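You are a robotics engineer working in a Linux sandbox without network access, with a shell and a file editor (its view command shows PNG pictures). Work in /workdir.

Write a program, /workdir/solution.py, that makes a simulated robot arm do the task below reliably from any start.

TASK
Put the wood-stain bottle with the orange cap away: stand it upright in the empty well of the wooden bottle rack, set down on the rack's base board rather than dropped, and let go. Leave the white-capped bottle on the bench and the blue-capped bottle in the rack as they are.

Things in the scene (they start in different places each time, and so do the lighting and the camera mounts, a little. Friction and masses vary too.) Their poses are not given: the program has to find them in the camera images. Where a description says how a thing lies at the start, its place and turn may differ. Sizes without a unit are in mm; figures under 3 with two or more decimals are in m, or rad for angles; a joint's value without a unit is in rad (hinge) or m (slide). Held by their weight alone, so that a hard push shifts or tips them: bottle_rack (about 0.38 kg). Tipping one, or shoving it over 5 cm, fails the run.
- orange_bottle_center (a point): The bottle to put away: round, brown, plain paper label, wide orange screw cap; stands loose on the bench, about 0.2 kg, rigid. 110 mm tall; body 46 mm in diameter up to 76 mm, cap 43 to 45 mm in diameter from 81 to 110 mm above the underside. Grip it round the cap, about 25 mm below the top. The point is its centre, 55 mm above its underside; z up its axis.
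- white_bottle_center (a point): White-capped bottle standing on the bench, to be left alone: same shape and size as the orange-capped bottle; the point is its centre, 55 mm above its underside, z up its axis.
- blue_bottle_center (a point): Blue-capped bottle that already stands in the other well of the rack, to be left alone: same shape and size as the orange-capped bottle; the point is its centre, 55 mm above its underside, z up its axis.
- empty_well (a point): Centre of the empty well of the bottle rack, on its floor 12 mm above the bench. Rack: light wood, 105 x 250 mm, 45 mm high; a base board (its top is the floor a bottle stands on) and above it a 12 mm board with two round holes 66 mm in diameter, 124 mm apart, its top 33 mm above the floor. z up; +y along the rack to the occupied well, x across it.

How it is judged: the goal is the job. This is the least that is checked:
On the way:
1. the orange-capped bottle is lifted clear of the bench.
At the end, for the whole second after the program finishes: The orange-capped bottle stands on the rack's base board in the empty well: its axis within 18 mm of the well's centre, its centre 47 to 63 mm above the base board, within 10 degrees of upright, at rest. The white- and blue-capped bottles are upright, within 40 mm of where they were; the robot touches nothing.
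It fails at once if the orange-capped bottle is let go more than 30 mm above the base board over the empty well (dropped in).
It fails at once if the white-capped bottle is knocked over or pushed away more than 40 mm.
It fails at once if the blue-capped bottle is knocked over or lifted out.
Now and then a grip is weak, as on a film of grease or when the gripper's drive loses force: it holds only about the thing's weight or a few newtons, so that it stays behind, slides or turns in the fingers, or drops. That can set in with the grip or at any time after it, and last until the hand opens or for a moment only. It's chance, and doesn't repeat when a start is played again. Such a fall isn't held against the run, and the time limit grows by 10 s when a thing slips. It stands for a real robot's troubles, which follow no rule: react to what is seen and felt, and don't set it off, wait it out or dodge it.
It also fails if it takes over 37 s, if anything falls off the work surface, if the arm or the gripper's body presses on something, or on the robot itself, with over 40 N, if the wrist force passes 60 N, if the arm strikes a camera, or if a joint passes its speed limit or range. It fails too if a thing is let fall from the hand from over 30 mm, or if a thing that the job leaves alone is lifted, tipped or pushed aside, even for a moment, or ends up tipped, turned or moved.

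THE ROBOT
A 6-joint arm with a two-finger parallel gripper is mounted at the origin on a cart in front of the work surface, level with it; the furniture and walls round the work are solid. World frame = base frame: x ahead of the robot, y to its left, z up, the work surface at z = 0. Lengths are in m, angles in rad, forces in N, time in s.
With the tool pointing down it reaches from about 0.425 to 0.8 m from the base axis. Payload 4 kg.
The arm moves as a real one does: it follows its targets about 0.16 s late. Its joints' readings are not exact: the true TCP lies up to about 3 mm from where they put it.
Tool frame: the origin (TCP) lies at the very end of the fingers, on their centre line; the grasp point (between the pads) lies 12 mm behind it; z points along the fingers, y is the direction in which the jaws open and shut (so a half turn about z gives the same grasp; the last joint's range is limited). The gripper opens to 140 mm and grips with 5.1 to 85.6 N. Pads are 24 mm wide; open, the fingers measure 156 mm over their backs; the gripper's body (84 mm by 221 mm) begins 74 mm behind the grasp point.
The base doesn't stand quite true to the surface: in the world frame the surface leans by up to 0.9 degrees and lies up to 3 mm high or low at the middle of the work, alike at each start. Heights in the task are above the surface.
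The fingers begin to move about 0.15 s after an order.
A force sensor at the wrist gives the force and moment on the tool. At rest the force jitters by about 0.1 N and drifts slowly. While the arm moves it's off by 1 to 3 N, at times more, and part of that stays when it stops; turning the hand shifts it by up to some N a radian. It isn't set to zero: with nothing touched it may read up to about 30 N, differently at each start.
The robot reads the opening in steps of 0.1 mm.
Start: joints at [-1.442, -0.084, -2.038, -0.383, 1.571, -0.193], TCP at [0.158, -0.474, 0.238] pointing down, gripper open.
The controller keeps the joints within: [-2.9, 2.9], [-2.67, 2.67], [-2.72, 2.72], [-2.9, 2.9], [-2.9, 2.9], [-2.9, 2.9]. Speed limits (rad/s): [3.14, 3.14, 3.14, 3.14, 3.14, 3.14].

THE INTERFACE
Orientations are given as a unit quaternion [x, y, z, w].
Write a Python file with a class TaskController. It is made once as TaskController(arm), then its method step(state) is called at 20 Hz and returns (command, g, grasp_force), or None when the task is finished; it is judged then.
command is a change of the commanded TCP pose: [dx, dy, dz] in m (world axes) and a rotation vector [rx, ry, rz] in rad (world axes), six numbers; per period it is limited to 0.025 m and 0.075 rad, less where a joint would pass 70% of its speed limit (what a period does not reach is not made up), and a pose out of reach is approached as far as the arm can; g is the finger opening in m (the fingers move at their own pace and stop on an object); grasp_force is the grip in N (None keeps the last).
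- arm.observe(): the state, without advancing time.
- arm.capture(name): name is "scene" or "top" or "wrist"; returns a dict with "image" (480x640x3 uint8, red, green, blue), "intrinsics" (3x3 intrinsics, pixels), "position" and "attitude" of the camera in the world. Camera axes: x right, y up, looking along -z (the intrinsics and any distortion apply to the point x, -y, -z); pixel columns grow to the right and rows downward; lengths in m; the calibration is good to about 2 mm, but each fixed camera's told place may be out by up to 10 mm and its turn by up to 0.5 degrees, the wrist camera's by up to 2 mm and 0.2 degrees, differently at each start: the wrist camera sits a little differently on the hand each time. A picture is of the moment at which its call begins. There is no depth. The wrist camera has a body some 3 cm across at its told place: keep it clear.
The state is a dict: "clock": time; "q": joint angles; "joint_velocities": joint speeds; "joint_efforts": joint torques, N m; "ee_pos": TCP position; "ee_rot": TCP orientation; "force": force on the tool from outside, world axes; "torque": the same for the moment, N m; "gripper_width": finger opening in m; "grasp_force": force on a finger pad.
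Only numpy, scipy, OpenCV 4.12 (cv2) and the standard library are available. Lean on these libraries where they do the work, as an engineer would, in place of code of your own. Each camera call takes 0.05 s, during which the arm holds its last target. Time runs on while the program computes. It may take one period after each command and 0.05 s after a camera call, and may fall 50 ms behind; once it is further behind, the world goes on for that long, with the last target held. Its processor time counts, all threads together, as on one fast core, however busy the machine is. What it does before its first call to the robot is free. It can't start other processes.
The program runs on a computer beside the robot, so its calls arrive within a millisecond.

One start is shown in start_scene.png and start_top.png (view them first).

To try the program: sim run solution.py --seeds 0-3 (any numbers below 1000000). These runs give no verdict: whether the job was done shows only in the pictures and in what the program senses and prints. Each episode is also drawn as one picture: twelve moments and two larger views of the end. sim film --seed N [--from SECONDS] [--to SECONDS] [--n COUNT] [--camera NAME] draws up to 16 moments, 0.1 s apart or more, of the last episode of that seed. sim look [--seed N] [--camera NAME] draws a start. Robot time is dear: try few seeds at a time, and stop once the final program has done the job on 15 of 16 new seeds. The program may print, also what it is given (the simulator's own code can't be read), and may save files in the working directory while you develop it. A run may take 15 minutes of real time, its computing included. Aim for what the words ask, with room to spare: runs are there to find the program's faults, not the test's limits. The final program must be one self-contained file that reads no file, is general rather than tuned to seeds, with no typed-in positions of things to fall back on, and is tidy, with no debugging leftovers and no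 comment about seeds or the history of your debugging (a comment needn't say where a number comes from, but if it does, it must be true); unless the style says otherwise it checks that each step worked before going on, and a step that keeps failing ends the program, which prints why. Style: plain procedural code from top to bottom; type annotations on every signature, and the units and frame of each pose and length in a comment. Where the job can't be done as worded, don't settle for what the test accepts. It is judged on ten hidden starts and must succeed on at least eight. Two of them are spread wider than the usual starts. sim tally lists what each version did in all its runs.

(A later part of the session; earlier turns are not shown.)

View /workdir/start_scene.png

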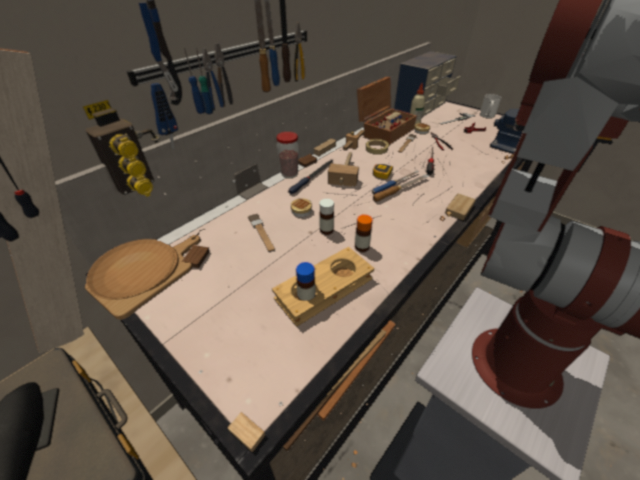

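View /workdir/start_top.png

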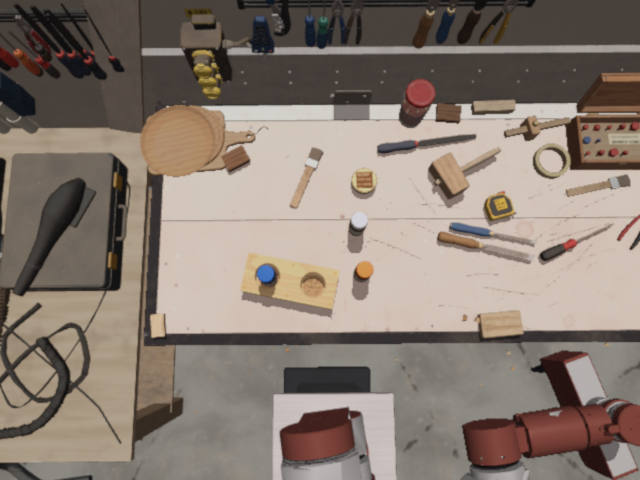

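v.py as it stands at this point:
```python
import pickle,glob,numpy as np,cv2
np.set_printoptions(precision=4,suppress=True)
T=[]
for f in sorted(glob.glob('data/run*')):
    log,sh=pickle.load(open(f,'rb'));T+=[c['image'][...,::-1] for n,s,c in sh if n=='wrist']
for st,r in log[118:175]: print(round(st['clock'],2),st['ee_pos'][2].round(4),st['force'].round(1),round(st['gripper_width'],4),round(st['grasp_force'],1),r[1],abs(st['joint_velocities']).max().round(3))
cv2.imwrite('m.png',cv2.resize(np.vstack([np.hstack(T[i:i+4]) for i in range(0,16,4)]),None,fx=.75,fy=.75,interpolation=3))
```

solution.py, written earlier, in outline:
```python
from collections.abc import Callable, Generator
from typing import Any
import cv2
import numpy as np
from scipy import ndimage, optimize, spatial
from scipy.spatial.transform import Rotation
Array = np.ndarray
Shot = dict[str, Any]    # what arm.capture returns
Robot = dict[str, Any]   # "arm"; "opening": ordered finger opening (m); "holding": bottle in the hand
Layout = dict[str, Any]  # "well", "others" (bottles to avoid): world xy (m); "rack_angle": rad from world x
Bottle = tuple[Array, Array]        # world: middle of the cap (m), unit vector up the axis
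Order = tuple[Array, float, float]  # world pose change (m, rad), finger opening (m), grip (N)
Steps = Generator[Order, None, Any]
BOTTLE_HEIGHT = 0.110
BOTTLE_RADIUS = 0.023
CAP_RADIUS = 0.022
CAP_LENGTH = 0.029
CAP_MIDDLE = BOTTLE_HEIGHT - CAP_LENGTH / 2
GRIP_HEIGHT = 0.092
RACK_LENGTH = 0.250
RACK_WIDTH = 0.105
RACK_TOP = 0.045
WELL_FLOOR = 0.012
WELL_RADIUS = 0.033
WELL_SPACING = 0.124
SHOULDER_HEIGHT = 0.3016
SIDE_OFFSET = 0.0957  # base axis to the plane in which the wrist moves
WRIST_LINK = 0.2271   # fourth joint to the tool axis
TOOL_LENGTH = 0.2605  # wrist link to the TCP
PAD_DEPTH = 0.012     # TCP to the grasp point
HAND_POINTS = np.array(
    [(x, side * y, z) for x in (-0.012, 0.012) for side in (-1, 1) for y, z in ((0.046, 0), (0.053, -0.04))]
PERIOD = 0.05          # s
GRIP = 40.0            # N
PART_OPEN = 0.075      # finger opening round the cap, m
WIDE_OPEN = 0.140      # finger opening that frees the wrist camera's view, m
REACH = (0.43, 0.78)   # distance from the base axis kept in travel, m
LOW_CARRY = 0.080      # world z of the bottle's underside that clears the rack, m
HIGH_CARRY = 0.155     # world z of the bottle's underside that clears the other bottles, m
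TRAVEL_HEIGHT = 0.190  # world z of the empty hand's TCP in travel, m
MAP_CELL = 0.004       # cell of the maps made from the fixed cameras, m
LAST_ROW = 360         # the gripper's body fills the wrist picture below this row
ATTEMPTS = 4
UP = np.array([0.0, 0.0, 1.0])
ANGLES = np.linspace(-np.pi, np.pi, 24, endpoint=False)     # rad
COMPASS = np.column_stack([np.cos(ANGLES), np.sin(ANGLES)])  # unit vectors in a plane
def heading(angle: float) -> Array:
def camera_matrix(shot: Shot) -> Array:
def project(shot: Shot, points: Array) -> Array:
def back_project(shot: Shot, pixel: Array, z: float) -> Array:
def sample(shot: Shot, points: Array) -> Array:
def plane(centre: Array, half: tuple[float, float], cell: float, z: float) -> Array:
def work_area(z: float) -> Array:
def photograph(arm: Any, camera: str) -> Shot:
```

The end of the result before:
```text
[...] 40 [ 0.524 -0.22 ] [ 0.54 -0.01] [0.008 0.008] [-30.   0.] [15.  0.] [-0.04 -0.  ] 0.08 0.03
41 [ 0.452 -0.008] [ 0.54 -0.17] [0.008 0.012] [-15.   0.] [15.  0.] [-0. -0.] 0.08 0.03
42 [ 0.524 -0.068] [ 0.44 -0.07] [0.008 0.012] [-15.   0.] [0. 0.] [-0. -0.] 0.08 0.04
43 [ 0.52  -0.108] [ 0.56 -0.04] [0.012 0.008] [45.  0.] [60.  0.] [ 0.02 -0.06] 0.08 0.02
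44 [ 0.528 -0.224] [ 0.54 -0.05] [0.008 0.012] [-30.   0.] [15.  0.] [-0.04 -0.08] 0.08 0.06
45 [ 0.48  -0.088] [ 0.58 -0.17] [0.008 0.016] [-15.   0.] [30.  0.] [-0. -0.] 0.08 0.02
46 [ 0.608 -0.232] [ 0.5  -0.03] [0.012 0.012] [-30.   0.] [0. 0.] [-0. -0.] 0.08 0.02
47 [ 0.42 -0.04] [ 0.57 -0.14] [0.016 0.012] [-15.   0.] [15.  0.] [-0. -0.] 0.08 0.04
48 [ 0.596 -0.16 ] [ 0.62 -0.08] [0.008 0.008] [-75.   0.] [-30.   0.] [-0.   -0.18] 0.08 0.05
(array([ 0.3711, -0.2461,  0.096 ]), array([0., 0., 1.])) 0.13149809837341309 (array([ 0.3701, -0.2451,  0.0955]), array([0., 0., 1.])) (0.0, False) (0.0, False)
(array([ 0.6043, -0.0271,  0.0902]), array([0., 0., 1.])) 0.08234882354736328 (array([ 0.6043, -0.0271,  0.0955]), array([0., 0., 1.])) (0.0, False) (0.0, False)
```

```bash
cd /workdir; cat solution.py logwrap.py > t.py; sim run t.py --seeds 9-10; sim run t.py --seeds 22; sim run t.py --seeds 48
cat > v.py <<'E'
import pickle,glob,numpy as np,cv2,sys
T=[]
for f in sorted(glob.glob('data/run*'))[-int(sys.argv[1]):]:
    log,sh=pickle.load(open(f,'rb'));r=[]
    for n,s,c in sh:
        if n=='wrist': r.append(cv2.putText(cv2.resize(c['image'][:400,:,::-1],(320,200),interpolation=3),f"{s['clock']:.1f}",(5,195),0,.5,(255,255,255)))
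    T+=r+[r[0]*0]*(-len(r)%6)
cv2.imwrite('m.png',np.vstack([np.hstack(T[i:i+6]) for i in range(0,len(T),6)]))
E
python3 v.py 4
```

View /workdir/m.png

```text
seed 9: ran (18.02 s, 0.23 s of it while the program computed)
  peaks (forces smoothed over 0.04 s; joint_speed as a share of its limit): {'wrist_N': 10.14, 'joint_speed': 0.36}
  printed:
    The bottle stands in the well, 4 mm from its centre.
    data/run_1799215754218664486.pkl
seed 10: ran (15.27 s, 0.12 s of it while the program computed)
  peaks (forces smoothed over 0.04 s; joint_speed as a share of its limit): {'wrist_N': 9.86, 'joint_speed': 0.35}
  printed:
    The bottle stands in the well, 4 mm from its centre.
    data/run_1799215754218664539.pkl
seed 9 drawn, picture: /workdir/pics/film_6_9.png
seed 10 drawn, picture: /workdir/pics/film_6_10.png
2 run
seed 22: ran (14.99 s, 0.14 s of it while the program computed)
  peaks (forces smoothed over 0.04 s; joint_speed as a share of its limit): {'wrist_N': 11.96, 'joint_speed': 0.35}
  printed:
    The bottle stands in the well, 1 mm from its centre.
    data/run_1799215783329012118.pkl
seed 22 drawn, picture: /workdir/pics/film_7_22.png
1 run
seed 48: ran (20.08 s, 0.18 s of it while the program computed)
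  peaks (forces smoothed over 0.04 s; joint_speed as a share of its limit): {'wrist_N': 6.34, 'joint_speed': 0.35}
  printed:
    The bottle stands in the well, 9 mm from its centre.
    data/run_1799215819578464770.pkl
seed 48 drawn, picture: /workdir/pics/film_8_48.png
1 run
```

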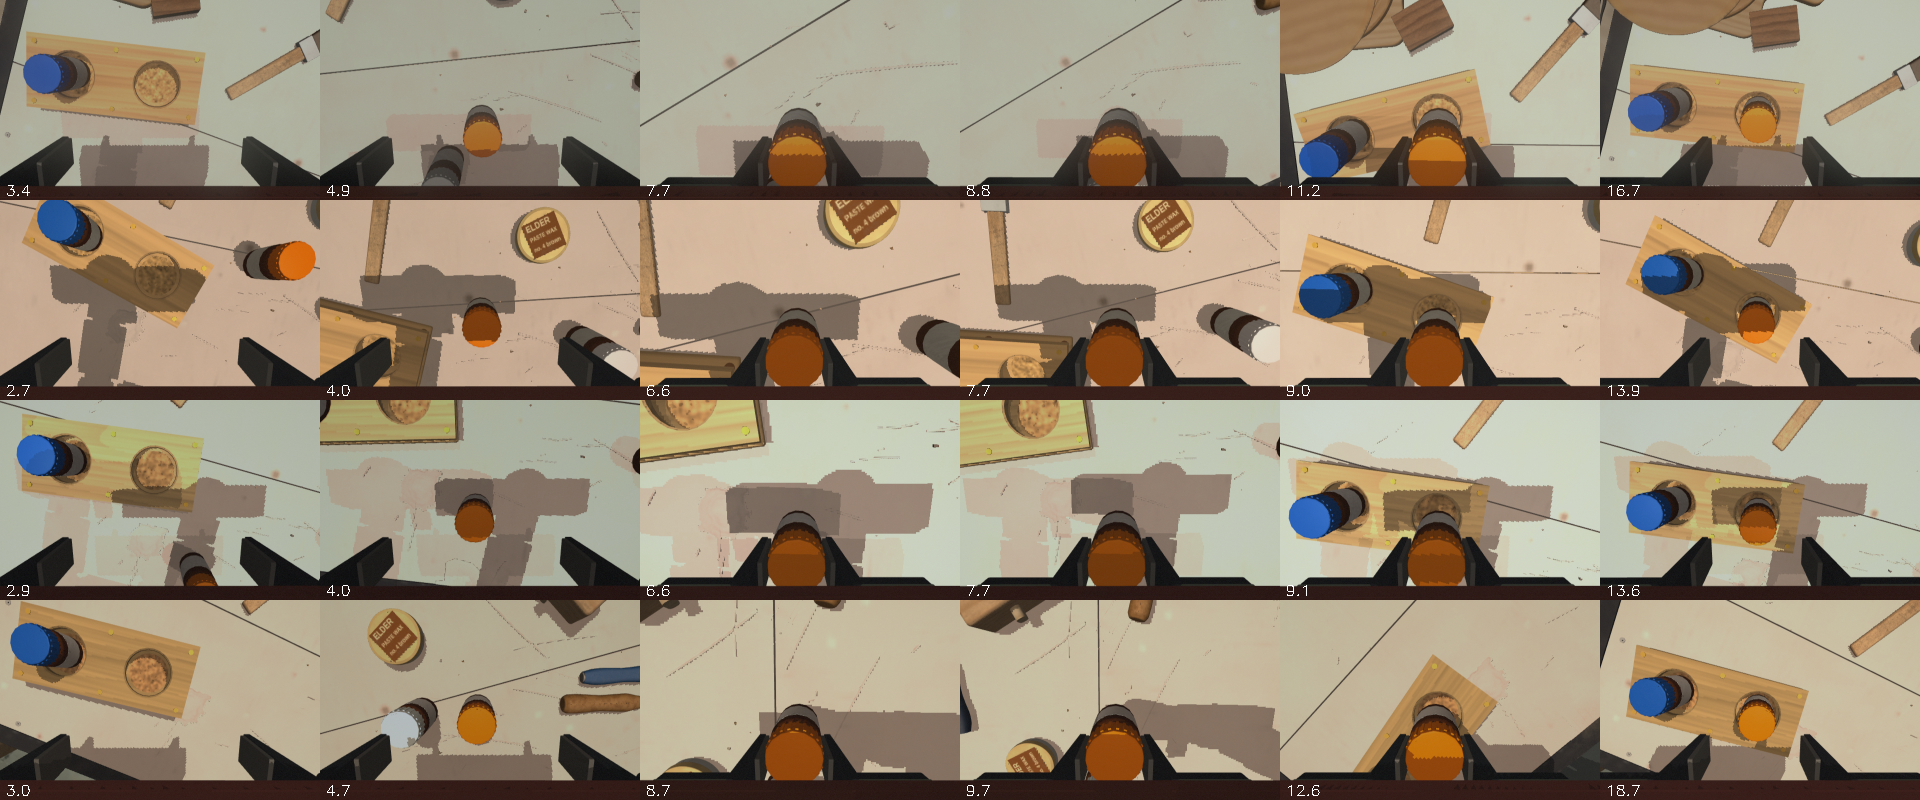

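```bash
cd /workdir; cat > c.py <<'E'
from solution import *
import pickle,glob,time
np.set_printoptions(precision=4,suppress=True)
class A:
    def __init__(s,d): s.d=d
    def capture(s,n): return s.d[n]
T=[]
for f in sorted(glob.glob('data/run*'))[-4:]:
    log,sh=pickle.load(open(f,'rb'));W=[photograph(A({n:c}),n) for n,s,c in sh if n=='wrist'];S=[s for n,s,c in sh if n=='wrist']
    o,l=survey(A({n:c for n,s,c in sh[:2]}));w=find_rim(W[0],l['well']);b=find_standing(W[1],np.r_[o,0]);e=find_standing(W[5],np.r_[w,.012])
    print('well',w,'again',find_rim(W[5],w),'cap',b[0],'grip',S[2]['ee_pos'],'over',S[4]['ee_pos'],'end',e[0], 'low',min((s for s,r in log if s['clock']>S[4]['clock']),key=lambda s:s['ee_pos'][2])['ee_pos'])
    r=[]
    for s,p,z,R in((W[0],w,.045,33),(W[1],b[0],.11,22),(W[2],S[2]['ee_pos'],.11,22),(W[5],w,.045,33),(W[5],e[0],.122,22)):
        im=np.clip(sample(s,plane(p,(.05,.05),.0003,z))*230,0,255).astype('u1')[...,::-1].copy();cv2.circle(im,(167,167),int(R/.3),(0,255,0));r.append(im)
    T.append(np.hstack(r))
cv2.imwrite('m.png',np.vstack(T))
for st,r in log:
    if 14.3<st['clock']<17.2: print(round(st['clock'],2),st['ee_pos'],st['force'].round(1),round(st['gripper_width'],4),round(st['grasp_force'],1),r[0][2].round(4))
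E
python3 c.py
```

View /workdir/m.png

```text
well [0.6731 0.2472] again [0.6751 0.2482] cap [ 0.53   -0.063   0.0955] grip [ 0.53   -0.0631  0.0801] over [0.6736 0.2467 0.1607] end [0.6771 0.2482 0.1075] low [0.6733 0.2469 0.085 ]
well [0.5587 0.1041] again [0.5507 0.1031] cap [ 0.609  -0.048   0.0955] grip [ 0.609  -0.0483  0.0799] over [0.5599 0.1031 0.1617] end [0.5617 0.1061 0.1075] low [0.5594 0.1038 0.089 ]
well [0.584  0.1567] again [0.585  0.1577] cap [0.45   0.053  0.0955] grip [0.4502 0.0532 0.08  ] over [0.5843 0.156  0.1605] end [0.585  0.1567 0.1075] low [0.5843 0.1565 0.0874]
well [0.4904 0.2215] again [0.4854 0.2215] cap [ 0.597  -0.172   0.0955] grip [ 0.5973 -0.1719  0.0802] over [0.4911 0.2203 0.1614] end [0.4984 0.2255 0.1075] low [0.4901 0.2208 0.0869]
14.33 [0.4912 0.221  0.0991] [-5.4  1.  -3.9] 0.0421 40.0 -0.0008
14.38 [0.4911 0.221  0.0982] [-5.6  1.1 -4.4] 0.0421 40.0 -0.0008
14.43 [0.4911 0.221  0.0974] [-5.9  1.4 -3.9] 0.0421 40.0 -0.0008
14.48 [0.4911 0.221  0.0965] [-5.6  0.6 -3.5] 0.0421 40.0 -0.0008
14.53 [0.491  0.221  0.0957] [-5.9  0.7 -4.2] 0.0421 40.0 -0.0008
14.58 [0.491  0.221  0.0949] [-5.8  0.4 -3.8] 0.0421 40.0 -0.0008
14.63 [0.491  0.221  0.0941] [-5.3  0.8 -4.3] 0.0421 40.0 -0.0008
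14.68 [0.491  0.221  0.0933] [-5.7  0.7 -4.1] 0.0421 40.0 -0.0008
14.73 [0.491  0.221  0.0924] [-5.9  1.  -4.6] 0.0421 40.0 -0.0008
14.78 [0.491  0.221  0.0916] [-5.4  1.1 -4.4] 0.0421 40.0 -0.0008
14.83 [0.491  0.221  0.0908] [-5.7  1.2 -4.1] 0.0421 40.0 -0.0008
14.88 [0.4912 0.221  0.0902] [-6.2  0.8 -1.5] 0.042 40.0 -0.0008
14.93 [0.4918 0.2211 0.0901] [-6.8  0.2  0.5] 0.042 40.0 0.0
14.98 [0.4923 0.2212 0.0898] [-6.3 -0.1  3.2] 0.0421 40.0 0.0
15.03 [0.4926 0.2213 0.0896] [-6.8  0.4  4.6] 0.0421 40.0 0.0
15.08 [0.4927 0.2214 0.0893] [-6.7  0.2  4.5] 0.0421 40.0 0.0
15.13 [0.4927 0.2214 0.089 ] [-6.3  0.4  4.6] 0.0421 40.0 0.0013
15.18 [0.4927 0.2214 0.089 ] [-6.1  0.3  4.8] 0.0421 40.0 0.0
15.23 [0.4927 0.2214 0.0889] [-5.8  0.5  3.8] 0.0421 40.0 0.0
15.28 [0.4926 0.2214 0.0889] [-5.5  0.7  3.1] 0.0421 40.0 0.0
15.33 [0.4925 0.2213 0.0889] [-5.3  0.9  2.3] 0.0421 40.0 0.0
15.38 [0.4923 0.2213 0.0889] [-5.   0.9  1.9] 0.042 40.0 0.0
15.43 [0.4921 0.2213 0.0889] [-4.8  0.8  1.8] 0.042 40.0 0.0
15.48 [0.4912 0.2211 0.088 ] [-5.4  0.4 -1.7] 0.0469 0.0 0.0
15.53 [0.4901 0.2208 0.0869] [-5.9  0.6 -2.3] 0.0558 0.0 0.0
15.58 [0.49   0.2208 0.0869] [-5.9  0.3 -2.1] 0.0662 0.0 0.0
15.63 [0.4902 0.2208 0.0872] [-5.3  0.6 -1.5] 0.0719 0.0 0.0006
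15.68 [0.4902 0.2208 0.0872] [-5.6  0.6 -1.8] 0.0739 0.0 0.0022
15.73 [0.4901 0.2208 0.0873] [-5.6  0.7 -1.9] 0.0746 0.0 0.0046
15.78 [0.49   0.2207 0.0877] [-5.2  0.8 -1.8] 0.0749 0.0 0.0072
15.83 [0.4894 0.2205 0.0886] [-5.5  0.7 -2.5] 0.075 0.0 0.0091
15.88 [0.4888 0.2204 0.0911] [-6.1  0.2 -3.5] 0.075 0.0 0.0105
15.93 [0.4889 0.2204 0.0963] [-5.6  0.9 -4.1] 0.075 0.0 0.0114
15.98 [0.4893 0.2205 0.1037] [-5.7  0.9 -3.7] 0.075 0.0 0.0116
16.03 [0.4896 0.2206 0.1127] [-4.9 -1.  -4. ] 0.075 0.0 0.0114
16.08 [0.4899 0.2207 0.1229] [-6.6  0.5 -3.3] 0.075 0.0 0.0105
16.13 [0.4902 0.2208 0.1341] [-7.3  2.4 -3.3] 0.075 0.0 0.0091
16.18 [0.4906 0.221  0.1455] [-6.8  3.5 -3.4] 0.075 0.0 0.0072
16.23 [0.491  0.221  0.1567] [-6.3  2.3 -2.5] 0.075 0.0 0.0046
16.28 [0.4912 0.2211 0.167 ] [-4.8  1.1 -0.6] 0.075 0.0 0.0022
16.33 [0.4915 0.2212 0.1758] [-6.   1.7 -0.6] 0.075 0.0 0.0006
16.38 [0.4916 0.2212 0.1827] [-6.   1.4  0.8] 0.075 0.0 0.0
16.43 [0.4916 0.2212 0.1873] [-6.6  0.4  0.9] 0.075 0.0 0.0
16.48 [0.4914 0.2212 0.1895] [-5.7  0.  -0.3] 0.075 0.0 0.0
16.53 [0.4909 0.221  0.19  ] [-5.2  0.6 -1.7] 0.075 0.0 0.0
16.58 [0.4903 0.2208 0.1896] [-5.3  0.9 -2.1] 0.075 0.0 0.0
16.63 [0.49   0.2208 0.1894] [-5.6  0.6 -2.5] 0.075 0.0 0.0
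16.68 [0.4901 0.2208 0.1896] [-5.6  0.7 -2.5] 0.075 0.0 0.0
16.73 [0.4903 0.2209 0.1899] [-5.7  0.5 -2.2] 0.075 0.0 0.0
16.78 [0.4905 0.2209 0.1901] [-5.7  0.7 -2.2] 0.075 0.0 0.0
16.83 [0.4905 0.2209 0.1901] [-5.8  0.3 -2. ] 0.075 0.0 0.0
16.88 [0.4906 0.2209 0.1902] [-5.7  0.2 -2.3] 0.075 0.0 0.0
16.93 [0.4906 0.2209 0.1903] [-6.   0.1 -2.4] 0.075 0.0 0.0
16.98 [0.4907 0.221  0.1905] [-5.4  0.5 -2.1] 0.075 0.0 0.0
17.03 [0.4908 0.221  0.1906] [-5.7  0.4 -2.2] 0.075 0.0 0.0
17.08 [0.4908 0.221  0.1907] [-4.7  0.7 -1.4] 0.075 0.0 0.0
17.13 [0.4908 0.221  0.1907] [-4.9  0.  -1.7] 0.075 0.0 0.0
17.18 [0.4908 0.221  0.1907] [-5.4  1.3 -2.4] 0.075 0.0 0.0
```

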